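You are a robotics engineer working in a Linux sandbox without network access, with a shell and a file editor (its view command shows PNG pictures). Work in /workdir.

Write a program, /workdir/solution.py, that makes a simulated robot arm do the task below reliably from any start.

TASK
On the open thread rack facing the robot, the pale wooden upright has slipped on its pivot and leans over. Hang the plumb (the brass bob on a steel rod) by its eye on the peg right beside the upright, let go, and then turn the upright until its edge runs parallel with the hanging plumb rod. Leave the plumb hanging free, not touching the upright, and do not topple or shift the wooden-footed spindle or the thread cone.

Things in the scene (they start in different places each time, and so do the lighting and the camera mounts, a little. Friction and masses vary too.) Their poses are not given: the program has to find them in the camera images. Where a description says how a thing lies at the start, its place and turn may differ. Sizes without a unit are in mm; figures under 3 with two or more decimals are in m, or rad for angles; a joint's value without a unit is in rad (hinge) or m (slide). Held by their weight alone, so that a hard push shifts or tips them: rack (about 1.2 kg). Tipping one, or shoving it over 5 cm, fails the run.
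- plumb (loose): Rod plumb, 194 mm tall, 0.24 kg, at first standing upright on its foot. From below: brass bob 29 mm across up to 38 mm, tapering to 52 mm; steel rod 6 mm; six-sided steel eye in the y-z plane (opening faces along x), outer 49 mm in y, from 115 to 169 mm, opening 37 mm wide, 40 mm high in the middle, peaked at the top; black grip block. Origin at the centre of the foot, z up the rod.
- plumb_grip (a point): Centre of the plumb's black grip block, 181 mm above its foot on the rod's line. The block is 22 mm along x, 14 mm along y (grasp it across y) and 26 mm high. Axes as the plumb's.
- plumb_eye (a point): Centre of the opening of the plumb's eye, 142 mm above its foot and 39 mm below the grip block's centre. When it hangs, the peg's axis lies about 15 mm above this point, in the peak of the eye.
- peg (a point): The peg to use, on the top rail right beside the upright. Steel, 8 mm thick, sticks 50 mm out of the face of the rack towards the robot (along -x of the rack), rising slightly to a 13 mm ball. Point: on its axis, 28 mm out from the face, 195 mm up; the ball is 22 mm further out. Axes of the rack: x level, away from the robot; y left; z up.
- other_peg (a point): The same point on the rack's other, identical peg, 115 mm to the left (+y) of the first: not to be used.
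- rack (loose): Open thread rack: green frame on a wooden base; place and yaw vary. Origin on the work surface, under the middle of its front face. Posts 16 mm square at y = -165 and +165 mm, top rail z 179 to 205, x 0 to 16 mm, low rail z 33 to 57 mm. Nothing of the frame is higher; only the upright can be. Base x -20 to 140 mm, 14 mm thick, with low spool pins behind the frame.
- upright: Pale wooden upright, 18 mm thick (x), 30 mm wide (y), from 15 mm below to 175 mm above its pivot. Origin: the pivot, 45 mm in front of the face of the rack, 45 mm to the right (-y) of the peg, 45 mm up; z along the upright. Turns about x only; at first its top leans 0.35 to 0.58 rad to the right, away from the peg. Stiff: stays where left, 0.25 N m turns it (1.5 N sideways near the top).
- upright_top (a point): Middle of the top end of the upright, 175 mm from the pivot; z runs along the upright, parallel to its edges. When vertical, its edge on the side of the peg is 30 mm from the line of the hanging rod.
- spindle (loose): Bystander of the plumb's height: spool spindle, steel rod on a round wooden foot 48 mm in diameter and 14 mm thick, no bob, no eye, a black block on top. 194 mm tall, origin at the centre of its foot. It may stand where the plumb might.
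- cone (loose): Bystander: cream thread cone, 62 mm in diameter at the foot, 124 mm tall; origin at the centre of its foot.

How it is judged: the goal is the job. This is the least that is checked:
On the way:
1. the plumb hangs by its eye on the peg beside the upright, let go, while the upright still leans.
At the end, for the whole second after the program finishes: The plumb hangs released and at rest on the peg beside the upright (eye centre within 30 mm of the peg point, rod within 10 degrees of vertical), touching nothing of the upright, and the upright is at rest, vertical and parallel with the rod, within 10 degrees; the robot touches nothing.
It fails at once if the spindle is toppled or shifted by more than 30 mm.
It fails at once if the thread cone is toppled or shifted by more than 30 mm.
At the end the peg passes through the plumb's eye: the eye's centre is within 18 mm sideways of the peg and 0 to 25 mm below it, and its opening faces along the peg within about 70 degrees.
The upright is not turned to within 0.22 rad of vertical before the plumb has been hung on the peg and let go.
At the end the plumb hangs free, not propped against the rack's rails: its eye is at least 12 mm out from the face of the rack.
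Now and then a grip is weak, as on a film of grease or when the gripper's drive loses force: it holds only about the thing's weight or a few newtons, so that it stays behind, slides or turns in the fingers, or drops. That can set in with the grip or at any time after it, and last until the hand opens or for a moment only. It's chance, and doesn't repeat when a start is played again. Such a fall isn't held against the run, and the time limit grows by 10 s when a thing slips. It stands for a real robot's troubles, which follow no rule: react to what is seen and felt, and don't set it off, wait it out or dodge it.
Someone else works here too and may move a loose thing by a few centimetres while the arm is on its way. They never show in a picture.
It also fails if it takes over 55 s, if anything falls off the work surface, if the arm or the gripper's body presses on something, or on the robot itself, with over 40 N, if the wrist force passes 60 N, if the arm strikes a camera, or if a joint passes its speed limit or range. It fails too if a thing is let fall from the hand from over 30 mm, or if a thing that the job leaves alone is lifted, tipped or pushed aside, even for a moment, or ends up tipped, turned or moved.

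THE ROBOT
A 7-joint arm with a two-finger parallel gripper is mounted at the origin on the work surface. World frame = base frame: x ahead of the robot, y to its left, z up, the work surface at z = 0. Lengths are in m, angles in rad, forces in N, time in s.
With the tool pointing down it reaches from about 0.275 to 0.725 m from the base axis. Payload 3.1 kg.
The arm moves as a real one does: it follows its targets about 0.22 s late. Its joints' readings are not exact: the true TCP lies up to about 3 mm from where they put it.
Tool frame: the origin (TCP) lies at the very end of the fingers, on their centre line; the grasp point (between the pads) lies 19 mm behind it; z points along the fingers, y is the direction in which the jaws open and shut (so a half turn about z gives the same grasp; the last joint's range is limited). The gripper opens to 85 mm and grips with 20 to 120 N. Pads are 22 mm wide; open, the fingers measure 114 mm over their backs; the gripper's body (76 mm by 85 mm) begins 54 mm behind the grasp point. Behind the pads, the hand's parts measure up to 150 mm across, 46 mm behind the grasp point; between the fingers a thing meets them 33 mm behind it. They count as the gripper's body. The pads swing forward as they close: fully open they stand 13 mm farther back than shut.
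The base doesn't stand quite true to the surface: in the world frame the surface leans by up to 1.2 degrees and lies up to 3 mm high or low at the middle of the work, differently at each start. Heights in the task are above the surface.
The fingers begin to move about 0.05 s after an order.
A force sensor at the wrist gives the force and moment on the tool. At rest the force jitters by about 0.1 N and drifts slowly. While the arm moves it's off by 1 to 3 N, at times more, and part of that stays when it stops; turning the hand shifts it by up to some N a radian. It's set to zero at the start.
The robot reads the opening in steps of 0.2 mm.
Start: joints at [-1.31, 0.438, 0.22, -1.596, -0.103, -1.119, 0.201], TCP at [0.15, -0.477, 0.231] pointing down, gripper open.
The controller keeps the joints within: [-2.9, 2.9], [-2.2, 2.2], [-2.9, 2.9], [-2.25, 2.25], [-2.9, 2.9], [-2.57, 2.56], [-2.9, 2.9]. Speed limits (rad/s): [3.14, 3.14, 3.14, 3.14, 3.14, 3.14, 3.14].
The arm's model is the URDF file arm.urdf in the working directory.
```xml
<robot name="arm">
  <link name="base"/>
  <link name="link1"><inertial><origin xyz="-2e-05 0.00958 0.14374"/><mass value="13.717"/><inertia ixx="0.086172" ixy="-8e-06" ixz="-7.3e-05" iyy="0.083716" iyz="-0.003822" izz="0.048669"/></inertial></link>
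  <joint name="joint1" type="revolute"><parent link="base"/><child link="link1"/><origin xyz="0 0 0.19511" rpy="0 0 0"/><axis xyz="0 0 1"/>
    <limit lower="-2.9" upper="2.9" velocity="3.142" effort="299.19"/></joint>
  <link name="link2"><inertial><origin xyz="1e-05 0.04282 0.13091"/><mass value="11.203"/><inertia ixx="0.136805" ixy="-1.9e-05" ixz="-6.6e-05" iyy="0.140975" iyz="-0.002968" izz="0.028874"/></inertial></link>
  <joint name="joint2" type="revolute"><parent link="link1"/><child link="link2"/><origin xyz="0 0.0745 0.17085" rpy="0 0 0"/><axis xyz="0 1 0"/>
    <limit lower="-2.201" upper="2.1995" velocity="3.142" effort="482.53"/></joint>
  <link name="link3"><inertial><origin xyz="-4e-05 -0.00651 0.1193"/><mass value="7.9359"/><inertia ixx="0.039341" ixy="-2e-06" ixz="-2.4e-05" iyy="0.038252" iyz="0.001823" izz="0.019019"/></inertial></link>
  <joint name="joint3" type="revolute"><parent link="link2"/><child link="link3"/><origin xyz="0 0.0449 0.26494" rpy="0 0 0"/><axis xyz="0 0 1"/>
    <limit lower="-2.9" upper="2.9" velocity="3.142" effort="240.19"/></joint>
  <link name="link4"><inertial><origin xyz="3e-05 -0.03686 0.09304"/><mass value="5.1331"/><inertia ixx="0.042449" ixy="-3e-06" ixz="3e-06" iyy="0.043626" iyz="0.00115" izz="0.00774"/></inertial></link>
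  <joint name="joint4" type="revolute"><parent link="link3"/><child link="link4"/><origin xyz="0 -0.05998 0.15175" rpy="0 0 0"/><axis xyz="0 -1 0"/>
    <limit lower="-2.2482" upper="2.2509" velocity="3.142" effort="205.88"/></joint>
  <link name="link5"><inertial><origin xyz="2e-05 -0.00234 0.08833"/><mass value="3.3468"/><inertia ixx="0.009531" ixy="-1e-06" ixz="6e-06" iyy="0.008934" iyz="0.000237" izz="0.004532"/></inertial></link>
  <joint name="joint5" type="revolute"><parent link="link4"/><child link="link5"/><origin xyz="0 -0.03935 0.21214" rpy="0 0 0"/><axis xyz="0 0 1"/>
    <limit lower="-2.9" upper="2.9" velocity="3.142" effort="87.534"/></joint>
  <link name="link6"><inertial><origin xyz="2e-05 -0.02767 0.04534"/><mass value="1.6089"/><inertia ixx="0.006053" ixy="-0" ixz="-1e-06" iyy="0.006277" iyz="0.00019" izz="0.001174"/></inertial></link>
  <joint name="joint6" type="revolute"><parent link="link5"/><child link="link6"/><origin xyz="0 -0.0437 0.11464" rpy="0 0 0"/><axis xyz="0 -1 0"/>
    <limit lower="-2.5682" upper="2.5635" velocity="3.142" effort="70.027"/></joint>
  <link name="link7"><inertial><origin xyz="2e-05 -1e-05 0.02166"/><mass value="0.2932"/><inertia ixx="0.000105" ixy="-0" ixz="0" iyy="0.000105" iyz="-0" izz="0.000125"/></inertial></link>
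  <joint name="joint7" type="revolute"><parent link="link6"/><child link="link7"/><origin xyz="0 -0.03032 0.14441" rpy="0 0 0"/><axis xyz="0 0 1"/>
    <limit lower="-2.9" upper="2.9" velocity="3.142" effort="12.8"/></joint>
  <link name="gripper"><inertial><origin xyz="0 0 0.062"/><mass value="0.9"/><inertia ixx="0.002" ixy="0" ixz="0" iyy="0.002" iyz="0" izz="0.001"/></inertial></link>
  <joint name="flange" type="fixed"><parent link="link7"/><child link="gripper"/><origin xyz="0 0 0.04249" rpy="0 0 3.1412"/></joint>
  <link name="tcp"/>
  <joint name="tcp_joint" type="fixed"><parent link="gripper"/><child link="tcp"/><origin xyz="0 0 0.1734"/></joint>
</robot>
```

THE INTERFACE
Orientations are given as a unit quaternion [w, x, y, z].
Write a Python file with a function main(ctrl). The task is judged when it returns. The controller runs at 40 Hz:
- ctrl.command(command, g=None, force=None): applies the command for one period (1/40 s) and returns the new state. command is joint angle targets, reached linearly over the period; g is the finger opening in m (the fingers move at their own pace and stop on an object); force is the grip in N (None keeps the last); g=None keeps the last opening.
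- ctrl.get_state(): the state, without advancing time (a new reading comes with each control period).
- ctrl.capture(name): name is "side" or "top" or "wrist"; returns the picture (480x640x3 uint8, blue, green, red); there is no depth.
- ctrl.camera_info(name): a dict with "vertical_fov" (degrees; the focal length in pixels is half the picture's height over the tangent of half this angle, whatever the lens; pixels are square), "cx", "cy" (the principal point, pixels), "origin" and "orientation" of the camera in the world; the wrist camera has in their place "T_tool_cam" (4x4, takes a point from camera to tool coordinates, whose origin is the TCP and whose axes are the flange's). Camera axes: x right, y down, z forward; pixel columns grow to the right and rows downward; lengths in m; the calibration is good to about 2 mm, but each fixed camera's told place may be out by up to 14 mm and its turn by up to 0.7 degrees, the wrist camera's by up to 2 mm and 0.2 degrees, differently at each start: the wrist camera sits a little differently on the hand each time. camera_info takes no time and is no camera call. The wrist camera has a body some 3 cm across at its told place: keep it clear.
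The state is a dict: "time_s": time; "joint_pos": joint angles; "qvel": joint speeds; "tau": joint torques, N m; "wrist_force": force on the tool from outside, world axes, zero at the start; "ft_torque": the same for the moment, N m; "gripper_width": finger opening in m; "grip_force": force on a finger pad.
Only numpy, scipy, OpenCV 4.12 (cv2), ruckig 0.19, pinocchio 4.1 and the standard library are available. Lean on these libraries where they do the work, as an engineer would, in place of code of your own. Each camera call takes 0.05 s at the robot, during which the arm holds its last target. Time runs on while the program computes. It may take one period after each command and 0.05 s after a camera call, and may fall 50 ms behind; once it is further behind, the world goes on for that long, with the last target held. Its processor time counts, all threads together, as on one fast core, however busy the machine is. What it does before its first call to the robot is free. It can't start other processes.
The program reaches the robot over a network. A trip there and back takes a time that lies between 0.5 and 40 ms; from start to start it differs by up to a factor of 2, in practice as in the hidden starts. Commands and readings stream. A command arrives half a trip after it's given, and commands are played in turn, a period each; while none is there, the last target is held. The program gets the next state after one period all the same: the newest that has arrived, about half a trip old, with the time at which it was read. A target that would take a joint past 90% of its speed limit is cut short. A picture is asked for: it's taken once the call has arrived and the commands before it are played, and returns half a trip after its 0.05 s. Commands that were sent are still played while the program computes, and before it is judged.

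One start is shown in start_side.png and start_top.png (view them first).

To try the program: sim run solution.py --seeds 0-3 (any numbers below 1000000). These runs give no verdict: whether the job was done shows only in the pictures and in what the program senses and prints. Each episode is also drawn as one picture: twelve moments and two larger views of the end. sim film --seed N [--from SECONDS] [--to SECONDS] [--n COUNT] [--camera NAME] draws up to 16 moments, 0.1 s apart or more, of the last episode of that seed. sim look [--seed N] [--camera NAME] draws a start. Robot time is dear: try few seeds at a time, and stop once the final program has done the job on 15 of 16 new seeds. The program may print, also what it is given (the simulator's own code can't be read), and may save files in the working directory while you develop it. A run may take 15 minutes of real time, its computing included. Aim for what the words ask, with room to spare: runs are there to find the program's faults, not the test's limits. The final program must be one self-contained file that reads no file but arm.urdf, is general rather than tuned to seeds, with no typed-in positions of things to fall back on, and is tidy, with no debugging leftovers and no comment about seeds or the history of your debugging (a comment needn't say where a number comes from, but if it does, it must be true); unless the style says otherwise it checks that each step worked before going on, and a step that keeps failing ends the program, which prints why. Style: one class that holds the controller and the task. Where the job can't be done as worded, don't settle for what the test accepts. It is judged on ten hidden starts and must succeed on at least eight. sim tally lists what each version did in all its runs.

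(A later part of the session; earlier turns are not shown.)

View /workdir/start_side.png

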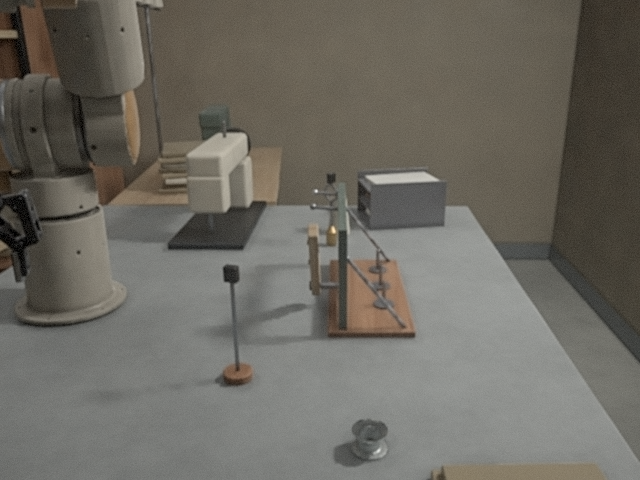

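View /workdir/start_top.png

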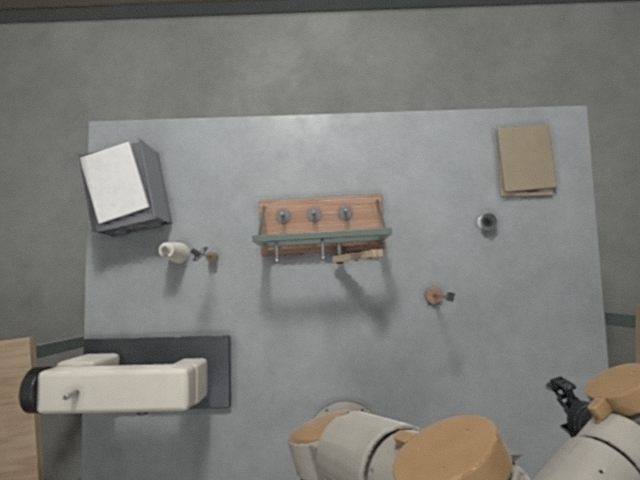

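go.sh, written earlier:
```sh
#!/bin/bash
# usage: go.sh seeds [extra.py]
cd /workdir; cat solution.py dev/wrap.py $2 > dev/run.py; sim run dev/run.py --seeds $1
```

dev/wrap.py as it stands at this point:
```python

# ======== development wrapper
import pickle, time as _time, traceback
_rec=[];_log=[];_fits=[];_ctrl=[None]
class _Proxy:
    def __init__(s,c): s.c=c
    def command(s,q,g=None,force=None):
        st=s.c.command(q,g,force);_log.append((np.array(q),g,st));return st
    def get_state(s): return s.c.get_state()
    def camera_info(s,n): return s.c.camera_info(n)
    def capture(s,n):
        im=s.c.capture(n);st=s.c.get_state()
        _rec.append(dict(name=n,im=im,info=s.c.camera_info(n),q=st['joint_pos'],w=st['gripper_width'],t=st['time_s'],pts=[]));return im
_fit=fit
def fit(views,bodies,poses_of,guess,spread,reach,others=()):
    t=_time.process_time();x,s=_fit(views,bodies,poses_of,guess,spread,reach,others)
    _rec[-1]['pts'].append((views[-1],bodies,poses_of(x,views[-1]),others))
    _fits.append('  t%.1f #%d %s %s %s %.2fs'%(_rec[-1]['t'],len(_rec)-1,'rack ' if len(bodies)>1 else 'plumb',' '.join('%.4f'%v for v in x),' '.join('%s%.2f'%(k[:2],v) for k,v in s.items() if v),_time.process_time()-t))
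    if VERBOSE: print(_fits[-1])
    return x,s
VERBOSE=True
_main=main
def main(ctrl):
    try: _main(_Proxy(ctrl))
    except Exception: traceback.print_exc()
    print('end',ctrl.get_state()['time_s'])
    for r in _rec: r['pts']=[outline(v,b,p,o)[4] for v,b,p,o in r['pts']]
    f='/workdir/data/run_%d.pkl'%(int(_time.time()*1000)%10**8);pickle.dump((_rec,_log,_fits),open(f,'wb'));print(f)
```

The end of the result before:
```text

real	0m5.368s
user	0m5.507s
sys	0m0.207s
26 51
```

```bash
cd /workdir && dev/go.sh 28 dev/d2.py 2>&1 | tail -30
```

```text
seed 28: stopped at 55.00 s: out of time (55.0 s, 3.16 s of it while the program computed)
  peaks (forces smoothed over 0.04 s; joint_speed as a share of its limit): {'wrist_N': 18.99, 'joint_speed': 0.72}
  printed:
    Setback: the plumb slid in the fingers.
    Setback: the plumb no longer stands under the hand.
    Setback: the plumb no longer stands under the hand.
seed 28 drawn, picture: /workdir/pics/film_33_28.png
1 run
```

View /workdir/pics/film_33_28.png

```bash
cd /workdir && ls -lt data | head -4; sim film --seed 28 --from 14 --to 44 --n 16 --camera wrist
```

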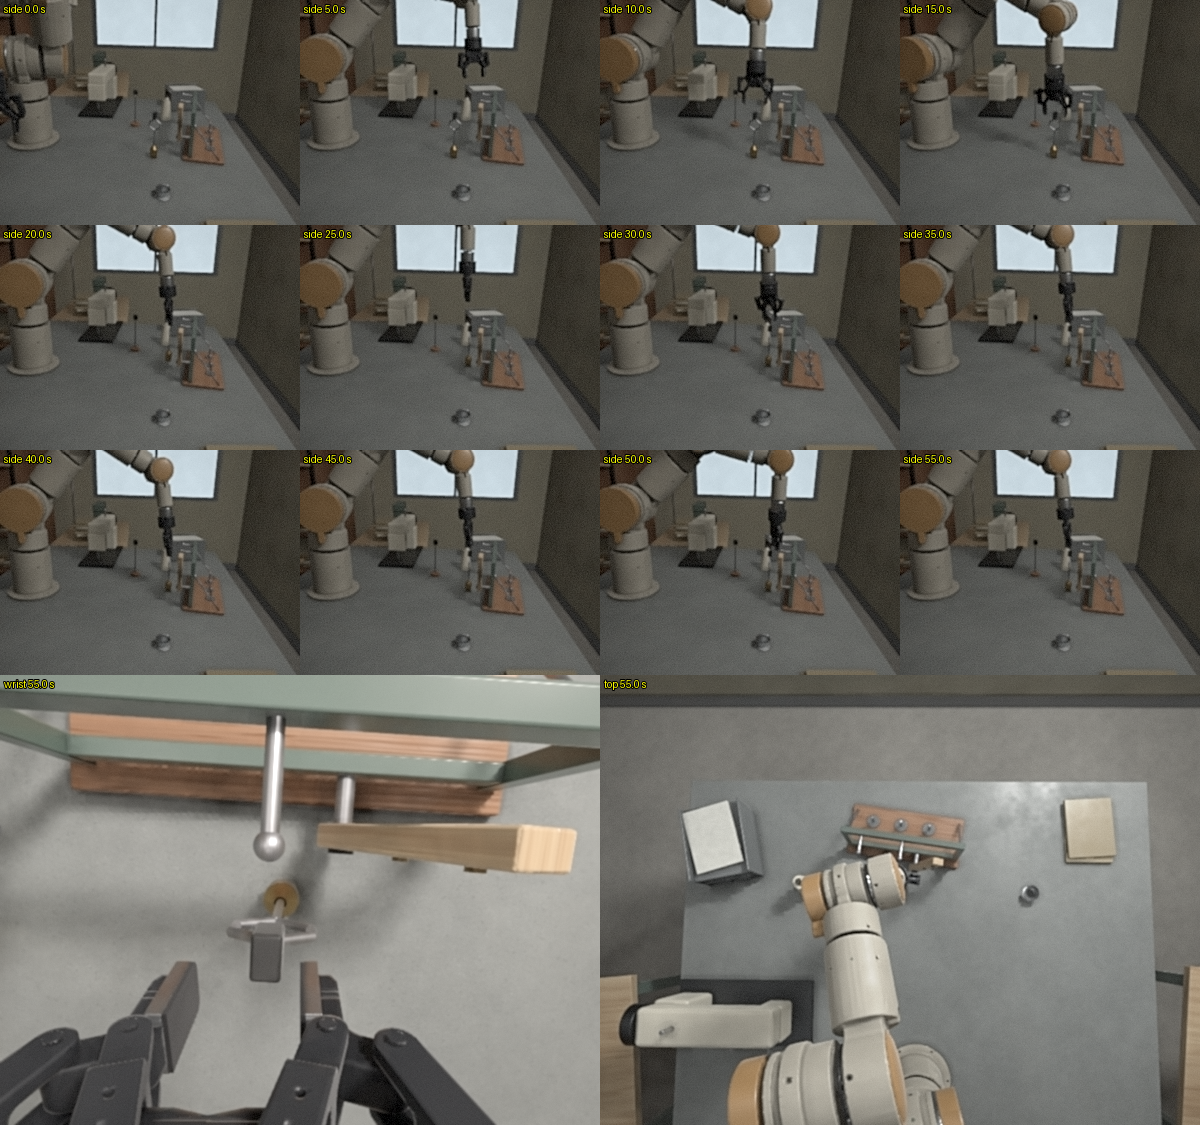

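```text
total 432960
-rw-r--r-- 1 agent agent  1708992 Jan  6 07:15 m.png
-rw-r--r-- 1 agent agent 19382089 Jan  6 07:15 run_19736147.pkl
-rw-r--r-- 1 agent agent 13674941 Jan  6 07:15 run_19722216.pkl
picture: /workdir/pics/part_3_28.png
```

View /workdir/pics/part_3_28.png

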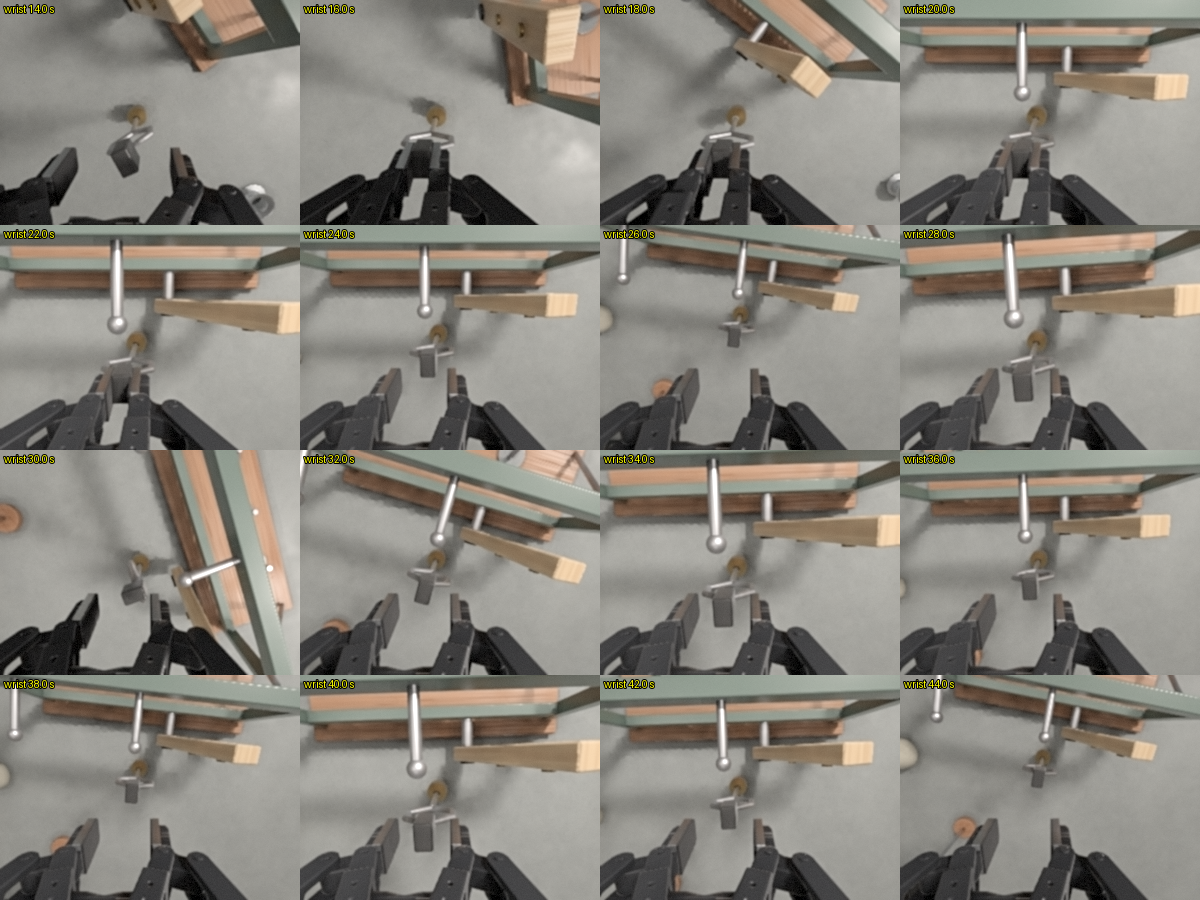

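```bash
cd /workdir && python3 - <<'EOF'
s=open('dev/wrap.py').read()
s=s.replace("st=s.c.command(q,g,force);_log.append((np.array(q),g,st));return st","st=s.c.command(q,g,force);_log.append((np.array(q),g,st))\n        if st['time_s']>STOP: raise RuntimeError('stop')\n        return st")
s=s.replace("VERBOSE=True","VERBOSE=True;STOP=53")
open('dev/wrap.py','w').write(s)
EOF
(cat dev/d2.py; echo "STOP=36") > dev/d2s.py; dev/go.sh 28 dev/d2s.py 2>&1 | tail -30 | grep -v "^      \|File"; cat dev/fits.py dev/show.py dev/margins.py
```

```text
    RuntimeError: stop
    Setback: the plumb slid in the fingers.
    Setback: the plumb no longer stands under the hand.
    end 36.025
    /workdir/data/run_20019364.pkl
seed 28 drawn, picture: /workdir/pics/film_34_28.png
1 run
import sys,pickle
print('\n'.join(pickle.load(open(sys.argv[1],'rb'))[2][int(sys.argv[2]):int(sys.argv[3])]))
import cv2,numpy as np,pickle,sys
rec=pickle.load(open(sys.argv[1],'rb'))[0]
idx=[int(a) for a in sys.argv[2:]] or range(len(rec))
ims=[];s=1 if len(idx)>4 else 1.5
for i in idx:
    r=rec[i];im=cv2.resize(r['im'],None,fx=s,fy=s)
    for p,c in zip(r['pts'][::-1],[(255,0,0),(0,0,255),(0,255,0)]):
        for u,v in ((p+.5)*s-.5).round().astype(int): im[v,u:u+2]=c;im[v+1,u]=c
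    cv2.putText(im,'%d t=%.1f'%(i,r['t']),(5,20),0,.6,(0,255,255),2);ims.append(im)
n=3 if len(idx)>4 else 2
while len(ims)%n: ims.append(ims[0]*0)
cv2.imwrite('/workdir/data/m.png',np.vstack([np.hstack(ims[i:i+n]) for i in range(0,len(ims),n)]))
import pickle,sys,re,numpy as np,cv2
ims=[]
for f in sys.argv[1:]:
    rec,log,fits=pickle.load(open(f,'rb'));best={};rk=[]
    for l in fits:
        s=dict((k,float(v)) for k,v in re.findall(r'(br|bl|st|gr|wo)(\d\.\d\d)',l));g=lambda k:s.get(k,0);i=int(l.split()[1][1:])
        if 'plumb' in l: best[i]=max(best.get(i,0),min((g('br')+g('bl')+g('st'))/3,3*g('st'),2*g('bl')))
        else: rk.append(g('gr')+g('wo')+.5*g('st'))
    R=[[float(a) for a in l.split()[3:7]] for l in fits if 'rack' in l]
    print(f[-12:-4],' '.join('%.2f'%v for v in best.values()),'| rack min %.2f'%min(rk),'| shift mm',(1000*np.subtract(R[-1],R[-2])).round(1),R[-1][:2])
    ims.append(rec[-1]['im'][60:400,100:540])
while len(ims)%4: ims.append(ims[0]*0)
cv2.imwrite('/workdir/data/m.png',np.vstack([np.hstack(ims[i:i+4]) for i in range(0,len(ims),4)]))
```

```bash
cd /workdir && python3 dev/fits.py data/run_20019364.pkl 0 200; ls dev data | head -80; cat dev/g.py
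```

```text
  t0.2 #1 rack  0.6995 0.0604 0.0003 -0.1319 -0.0015 0.0000 0.4522 gr0.64 wo0.85 st0.04 0.05s
  t3.1 #2 rack  0.7022 0.0464 0.0021 -0.1362 -0.0059 -0.0009 0.3610 gr0.89 wo0.81 st0.46 0.12s
  t6.1 #3 rack  0.7013 0.0453 0.0019 -0.1355 -0.0061 0.0017 0.3859 0.0012 0.0009 -0.0000 0.0001 gr0.84 wo0.78 st0.37 0.29s
  t8.5 #4 plumb -0.0015 0.0008 -0.0004 -0.0803 -0.0009 0.0004 br0.65 bl0.81 st0.19 0.04s
  t8.5 #4 plumb -0.0006 0.0026 -0.0004 -0.0667 -0.0006 0.0004 br0.89 bl0.59 st0.27 0.05s
  t10.4 #5 plumb 0.0011 0.0021 -0.0005 -0.2333 -0.0001 -0.0002 br0.71 bl0.82 st0.66 0.05s
  t15.0 #6 plumb -0.0019 0.0007 -0.0001 -0.0151 -0.0006 0.0001 br0.66 bl0.83 st0.49 0.05s
  t15.7 #7 plumb -0.0016 0.0006 0.0000 -0.0012 -0.0098 -0.0002 br0.75 bl0.75 st0.69 0.05s
  t16.6 #8 plumb -0.0001 0.0001 -0.0002 -0.0006 -0.0034 -0.0027 br0.61 bl0.75 st0.66 0.03s
  t19.5 #9 plumb 0.0021 0.0001 -0.0002 0.0003 0.0182 -0.0009 br0.64 bl0.55 st0.07 0.05s
  t25.4 #10 plumb 0.0001 -0.0002 -0.0001 0.1055 -0.0004 0.0002 br0.79 bl0.73 st0.31 0.03s
  t25.4 #10 plumb -0.0000 0.0002 -0.0001 -0.1405 0.0004 -0.0002 br0.79 bl0.65 st0.27 0.03s
  t26.7 #11 plumb -0.0002 0.0000 -0.0003 -0.0494 -0.0002 0.0004 br0.72 bl0.57 st0.25 0.05s
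  t27.8 #12 plumb 0.0009 -0.0001 -0.0003 0.0430 0.0004 -0.0003 br0.68 bl0.36 st0.31 0.03s
  t27.8 #12 plumb -0.0011 -0.0003 -0.0003 0.0943 -0.0004 0.0003 br0.71 bl0.41 st0.30 0.06s
  t27.8 #12 plumb 0.0003 -0.0010 0.0000 0.0167 -0.0000 0.0001 br0.75 bl0.14 st0.31 0.05s
  t27.8 #12 plumb 0.0017 0.0042 -0.0001 0.0565 -0.0027 -0.0010 br0.50 st0.22 0.05s
  t27.8 #12 plumb 0.0014 -0.0077 0.0002 -0.0233 0.0012 -0.0009 br0.47 st0.10 0.05s
  t27.8 #12 plumb -0.0008 0.0006 -0.0000 0.0041 -0.0162 0.0056 br0.75 bl0.43 st0.20 0.04s
  t27.8 #12 plumb -0.0011 0.0000 0.0000 0.0155 -0.0057 0.0105 br0.76 bl0.52 st0.20 0.04s
  t27.8 #12 plumb 0.0001 0.0009 0.0082 0.0200 0.0001 0.0085 br0.32 st0.06 0.04s
  t27.8 #12 plumb -0.0001 0.0023 0.0069 0.0538 -0.0001 -0.0313 br0.33 st0.08 0.04s
  t27.8 #12 plumb 0.0000 0.0000 0.0000 -0.0000 -0.0000 0.0000  0.03s
  t27.8 #12 plumb 0.0000 0.0000 0.0000 -0.0000 -0.0000 0.0000  0.03s
  t27.8 #12 plumb 0.0000 0.0000 0.0000 -0.0000 -0.0000 0.0000  0.03s
  t27.8 #12 plumb 0.0000 0.0000 0.0000 0.0000 -0.0000 0.0000  0.03s
  t27.8 #12 plumb 0.0000 0.0000 0.0000 -0.0000 -0.0000 0.0000  0.02s
  t27.8 #12 plumb 0.0056 0.0047 0.0000 0.0095 0.0006 -0.0005 br0.15 0.03s
  t27.8 #12 plumb 0.0001 0.0047 -0.0001 -0.0048 -0.0000 -0.0005 br0.05 bl0.12 0.04s
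  t27.8 #12 plumb -0.0001 0.0065 -0.0053 0.0108 -0.0002 -0.0116 br0.47 bl0.27 st0.15 0.05s
  t29.8 #13 plumb -0.0000 -0.0009 -0.0000 0.0943 0.0004 0.0005 br0.68 bl0.47 st0.14 0.04s
  t29.8 #13 plumb 0.0002 0.0015 -0.0003 0.0099 0.0002 0.0004 br0.86 bl0.24 st0.20 0.04s
  t29.8 #13 plumb 0.0002 -0.0005 -0.0002 0.0222 -0.0001 -0.0002 br0.80 bl0.62 st0.29 0.05s
  t29.8 #13 plumb 0.0019 -0.0016 -0.0001 -0.0333 0.0005 -0.0047 br0.65 bl0.56 st0.29 0.06s
  t29.8 #13 plumb -0.0003 -0.0004 -0.0002 0.0867 -0.0117 -0.0100 br0.68 bl0.59 st0.28 0.05s
  t29.8 #13 plumb 0.0002 0.0018 0.0001 -0.0754 -0.0039 -0.0052 br0.80 bl0.50 st0.35 0.06s
  t29.8 #13 plumb 0.0015 0.0013 0.0000 0.1192 0.0057 -0.0069 br0.80 bl0.50 st0.41 0.05s
  t29.8 #13 plumb 0.0001 0.0005 0.0078 -0.0052 0.0001 0.0071 br0.38 bl0.12 st0.32 0.05s
  t29.8 #13 plumb 0.0000 0.0029 0.0071 0.0198 -0.0000 0.0024 br0.38 st0.42 0.05s
  t29.8 #13 plumb 0.0000 0.0000 0.0000 0.0000 -0.0000 0.0000  0.04s
  t29.8 #13 plumb -0.0000 0.0000 0.0000 0.0000 0.0000 0.0000  0.04s
  t29.8 #13 plumb 0.0020 0.0030 0.0000 0.0325 -0.0099 0.0018 br0.25 st0.76 0.06s
  t29.8 #13 plumb -0.0057 -0.0001 0.0000 0.0093 -0.0076 0.0000 bl0.25 0.04s
  t29.8 #13 plumb 0.0000 0.0000 0.0000 0.0000 -0.0000 0.0000  0.04s
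  t29.8 #13 plumb -0.0000 0.0000 0.0000 -0.0000 0.0000 0.0000  0.04s
  t29.8 #13 plumb -0.0000 -0.0000 -0.0000 -0.0000 -0.0000 0.0000  0.04s
  t29.8 #13 plumb 0.0000 0.0019 -0.0030 -0.0378 0.0001 -0.0149 bl0.33 st0.20 0.06s
  t31.2 #14 plumb -0.0001 0.0004 -0.0003 -0.0042 -0.0001 0.0004 br0.83 bl0.47 st0.25 0.04s
  t32.3 #15 plumb -0.0004 0.0006 -0.0004 -0.0419 0.0004 -0.0003 br0.71 bl0.43 st0.24 0.05s
  t32.3 #15 plumb 0.0009 -0.0003 -0.0000 -0.0560 0.0001 -0.0000 br0.75 bl0.32 st0.11 0.06s
  t32.3 #15 plumb 0.0007 -0.0009 -0.0002 -0.0228 -0.0003 0.0004 br0.64 bl0.43 st0.23 0.05s
  t32.3 #15 plumb 0.0025 -0.0022 -0.0000 -0.0231 0.0000 -0.0047 br0.59 bl0.44 st0.32 0.05s
  t32.3 #15 plumb -0.0009 -0.0001 -0.0001 0.0233 -0.0037 -0.0030 br0.66 bl0.45 st0.21 0.05s
  t32.3 #15 plumb -0.0009 -0.0077 0.0002 0.0465 -0.0010 -0.0011 br0.48 st0.09 0.05s
  t32.3 #15 plumb -0.0012 -0.0011 0.0001 0.0041 0.0006 0.0062 br0.34 st0.26 0.04s
  t32.3 #15 plumb -0.0001 0.0019 0.0069 0.0457 -0.0001 0.0126 br0.26 st0.03 0.04s
  t32.3 #15 plumb 0.0001 0.0010 0.0072 0.0120 0.0001 -0.0058 br0.22 st0.06 0.04s
  t32.3 #15 plumb 0.0000 0.0000 0.0000 0.0000 -0.0000 0.0000  0.04s
  t32.3 #15 plumb 0.0000 0.0000 0.0000 -0.0000 -0.0000 0.0000  0.04s
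  t32.3 #15 plumb 0.0000 0.0000 0.0000 -0.0000 0.0000 0.0000  0.02s
  t32.3 #15 plumb 0.0000 0.0000 0.0000 -0.0000 -0.0000 0.0000  0.04s
  t32.3 #15 plumb 0.0000 0.0000 0.0000 -0.0000 -0.0000 0.0000  0.02s
  t32.3 #15 plumb 0.0000 0.0000 0.0000 -0.0000 -0.0000 0.0000  0.03s
  t32.3 #15 plumb -0.0000 -0.0000 0.0010 -0.0003 0.0000 0.0004 bl0.12 st0.10 0.03s
  t32.3 #15 plumb -0.0001 0.0043 -0.0068 -0.0271 -0.0001 -0.0133 br0.20 bl0.29 st0.12 0.05s
  t35.9 #16 plumb 0.0002 -0.0002 -0.0001 0.0999 -0.0005 0.0001 br0.79 bl0.73 st0.25 0.06s
  t35.9 #16 plumb -0.0001 0.0002 -0.0001 -0.1392 0.0005 -0.0002 br0.79 bl0.69 st0.29 0.03s
data:
col_1799217507601.pkl
m.png
m2.png
probe_1799217290472.pkl
probe_1799217290666.pkl
run_18170202.pkl
run_18186392.pkl
run_18591617.pkl
run_18596937.pkl
run_18599475.pkl
run_18604479.pkl
run_18993921.pkl
run_18995156.pkl
run_18995652.pkl
run_19003824.pkl
run_19021817.pkl
run_19126549.pkl
run_19309306.pkl
run_19317651.pkl
run_19386759.pkl
run_19392414.pkl
run_19441062.pkl
run_19671652.pkl
run_19672197.pkl
run_19674333.pkl
run_19676137.pkl
run_19717641.pkl
run_19722115.pkl
run_19722216.pkl
run_19736147.pkl
run_20019364.pkl

dev:
a.py
b.py
burst.py
c.py
collect.py
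d.py
d1.py
d2.py
d2s.py
d3.py
drop.py
e.py
f.py
fits.py
forces.py
g.py
go.sh
lie.py
lie2.py
margins.py
off.py
probe.py
quiet.py
reach.py
run.py
show.py
solution_v10.py
topple.py
util.py
vision.py
wrap.py
from off import *
import glob,time
def task(rec,fits):
    t=PlumbTask(Fake(rec[0]))
    x=[np.array([float(a) for a in l.split()[3:14]]) for l in fits if ' #3 rack' in l and len(l.split())>16][0]
    t.rack,t.lean=rack_poses(x[:7])[0],x[6];t.mount=mount_error(x[7:]);n=t.rack[:3,2]
    t.table=t.rack@frame(yaw=-heading(t.rack[:,0]));t.table[:3,3]=n*(n@t.rack[:3,3]);return t
def vw(t,r): t.ctrl=Fake(r);t.state=t.ctrl.get_state();t.joints=r['q'];return t.look(r['name'])
if __name__=='__main__':
  ims=[]
  for f,idx in (('19392414',(12,14,15)),('19386759',(11,12,13)),('19317651',(4,19,22)),('19126549',(11,))):
    rec,log,fits=pickle.load(open('data/run_%s.pkl'%f,'rb'));t=task(rec,fits)
    for i in idx:
        v=vw(t,rec[i]);t0=time.time();p=t.plumb_in_view(v);im=rec[i]['im'].copy()
        if p is not None:
            q=t.fit_plumb(v,p,PROPPED,reach=3)[1];r=relative(t.rack,p);print(f,i,r[:3,3],r[:3,2],'q%.2f'%q,'%.2fs'%(time.time()-t0))
            for u,w in outline(v,[PLUMB],[p])[4].round().astype(int): im[w,u]=(255,0,0);im[w,u+1]=(255,0,0)
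        else: print(f,i,None,'%.2fs'%(time.time()-t0))
        ims.append(im)
  while len(ims)%3: ims.append(ims[0]*0)
  cv2.imwrite('data/m.png',np.vstack([np.hstack(ims[i:i+3]) for i in range(0,len(ims),3)]))
  for f in sorted(glob.glob('data/run_19*')):
    rec,log,fits=pickle.load(open(f,'rb'));t=task(rec,fits);t.table=np.eye(4);top=vw(t,rec[0]);side=vw(t,rec[1])
    print([(p.round(2).tolist(),round(float(a)*1e3,1)) for p,a,_ in blobs(top,'wood',.13,t.table,.03) if 5e-4<a<1.2e-2 and .25<p[0]<.7 and abs(p[1])<.5 and not t.under_rack(p,.03)],'|',np.round(t.bob_places(top),2).tolist(),np.round(t.bob_places(side)[:2],2).tolist())
    rest=frame(PEG - (0, 0, EYE_DROP + EYE_HEIGHT));v=vw(t,rec[3])
    if 0: print('     empty peg',[round(t.fit_plumb(v,t.rack@frame((-o,0,0))@rest,HANGING,EYE_HEIGHT+EYE_DROP,16)[1],2) for o in (0,.012,-.012)])
```

```bash
cd /workdir && python3 dev/show.py data/run_20019364.pkl 8 9 11 12 && cat dev/off.py
```

View /workdir/data/m.png

```text
import sys,pickle,os;os.chdir('/workdir');sys.path.insert(0,'/workdir')
import solution as S
from solution import *
np.set_printoptions(suppress=True,precision=4,linewidth=200)
class Fake:
    def __init__(s,r): s.r=r
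    def get_state(s): return dict(joint_pos=s.r['q'],wrist_force=np.zeros(3),gripper_width=s.r['w'])
    def command(s,*a): return s.get_state()
    def capture(s,n): return s.r['im']
    def camera_info(s,n): return s.r['info']
def view(r): return PlumbTask(Fake(r)).look(r['name'])
def fmt(s): return ' '.join('%s%.2f'%(k[:2],v) for k,v in s.items() if v)
def load(f):
    rec,log,fits=pickle.load(open(f,'rb'))
    F={}
    for l in fits:
        w=l.split();i=int(w[1][1:])
        if w[2]=='rack': F[i]=np.array([float(a) for a in w[3:10]])
    return rec,F
```

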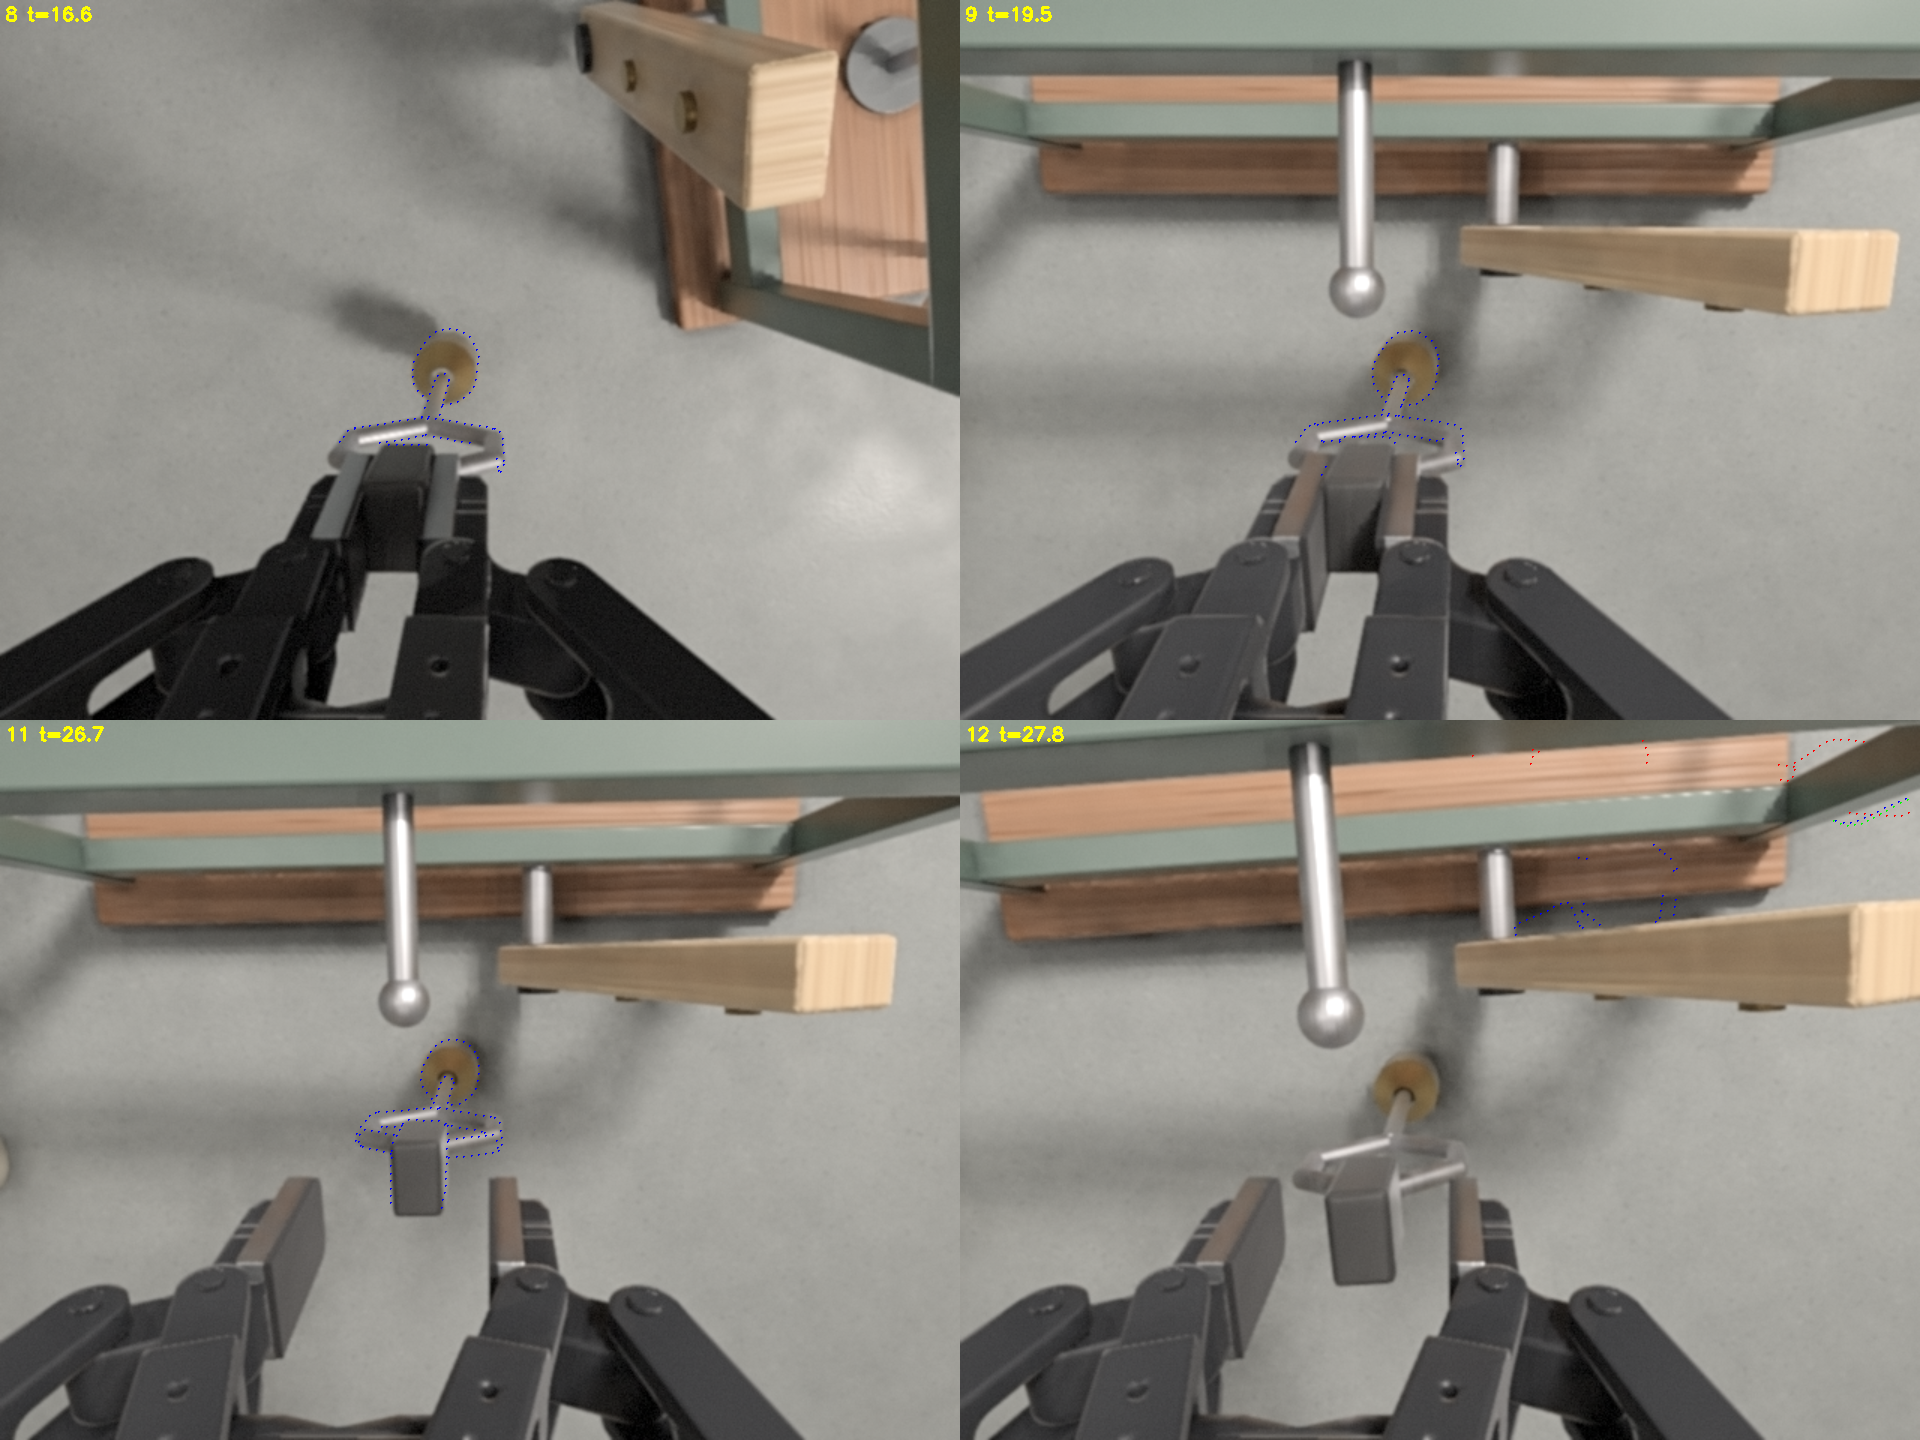

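```bash
cd /workdir/dev && cat > h.py <<'EOF'
from g import *
rows=[]
for f in sorted(glob.glob('data/run_19*')+glob.glob('data/run_2*'))[-12:]:
    rec,log,fits=pickle.load(open(f,'rb'))
    held=[r for r in rec if r['name']=='wrist' and .011<r['w']<.016]
    if len(held)<3: continue
    im=held[2]['im']
    sm=cv2.GaussianBlur(im.astype(np.float32),(0,0),1.2);b,g,r=cv2.split(cv2.log(sm+4))
    light=(r+g+b)/3;verd=g-(r+b)/2;warm=r-b
    bg=np.log(cv2.medianBlur(im,41).astype(np.float32)+4).mean(axis=2)
    c=lambda a:a[200:370,190:380]
    g8=lambda a:cv2.cvtColor(np.clip(c(a)*255,0,255).astype(np.uint8),cv2.COLOR_GRAY2BGR)
    rows.append(np.vstack([c(im),g8(.3-(verd-np.median(c(verd)))/.05),g8(.3+(warm-np.median(c(warm)))/.1),g8(np.abs(light-bg)/.3)]))
cv2.imwrite('data/m.png',np.vstack([np.hstack(rows[:6]),np.hstack(rows[-6:])]))
EOF
python3 h.py
```

View /workdir/data/m.png

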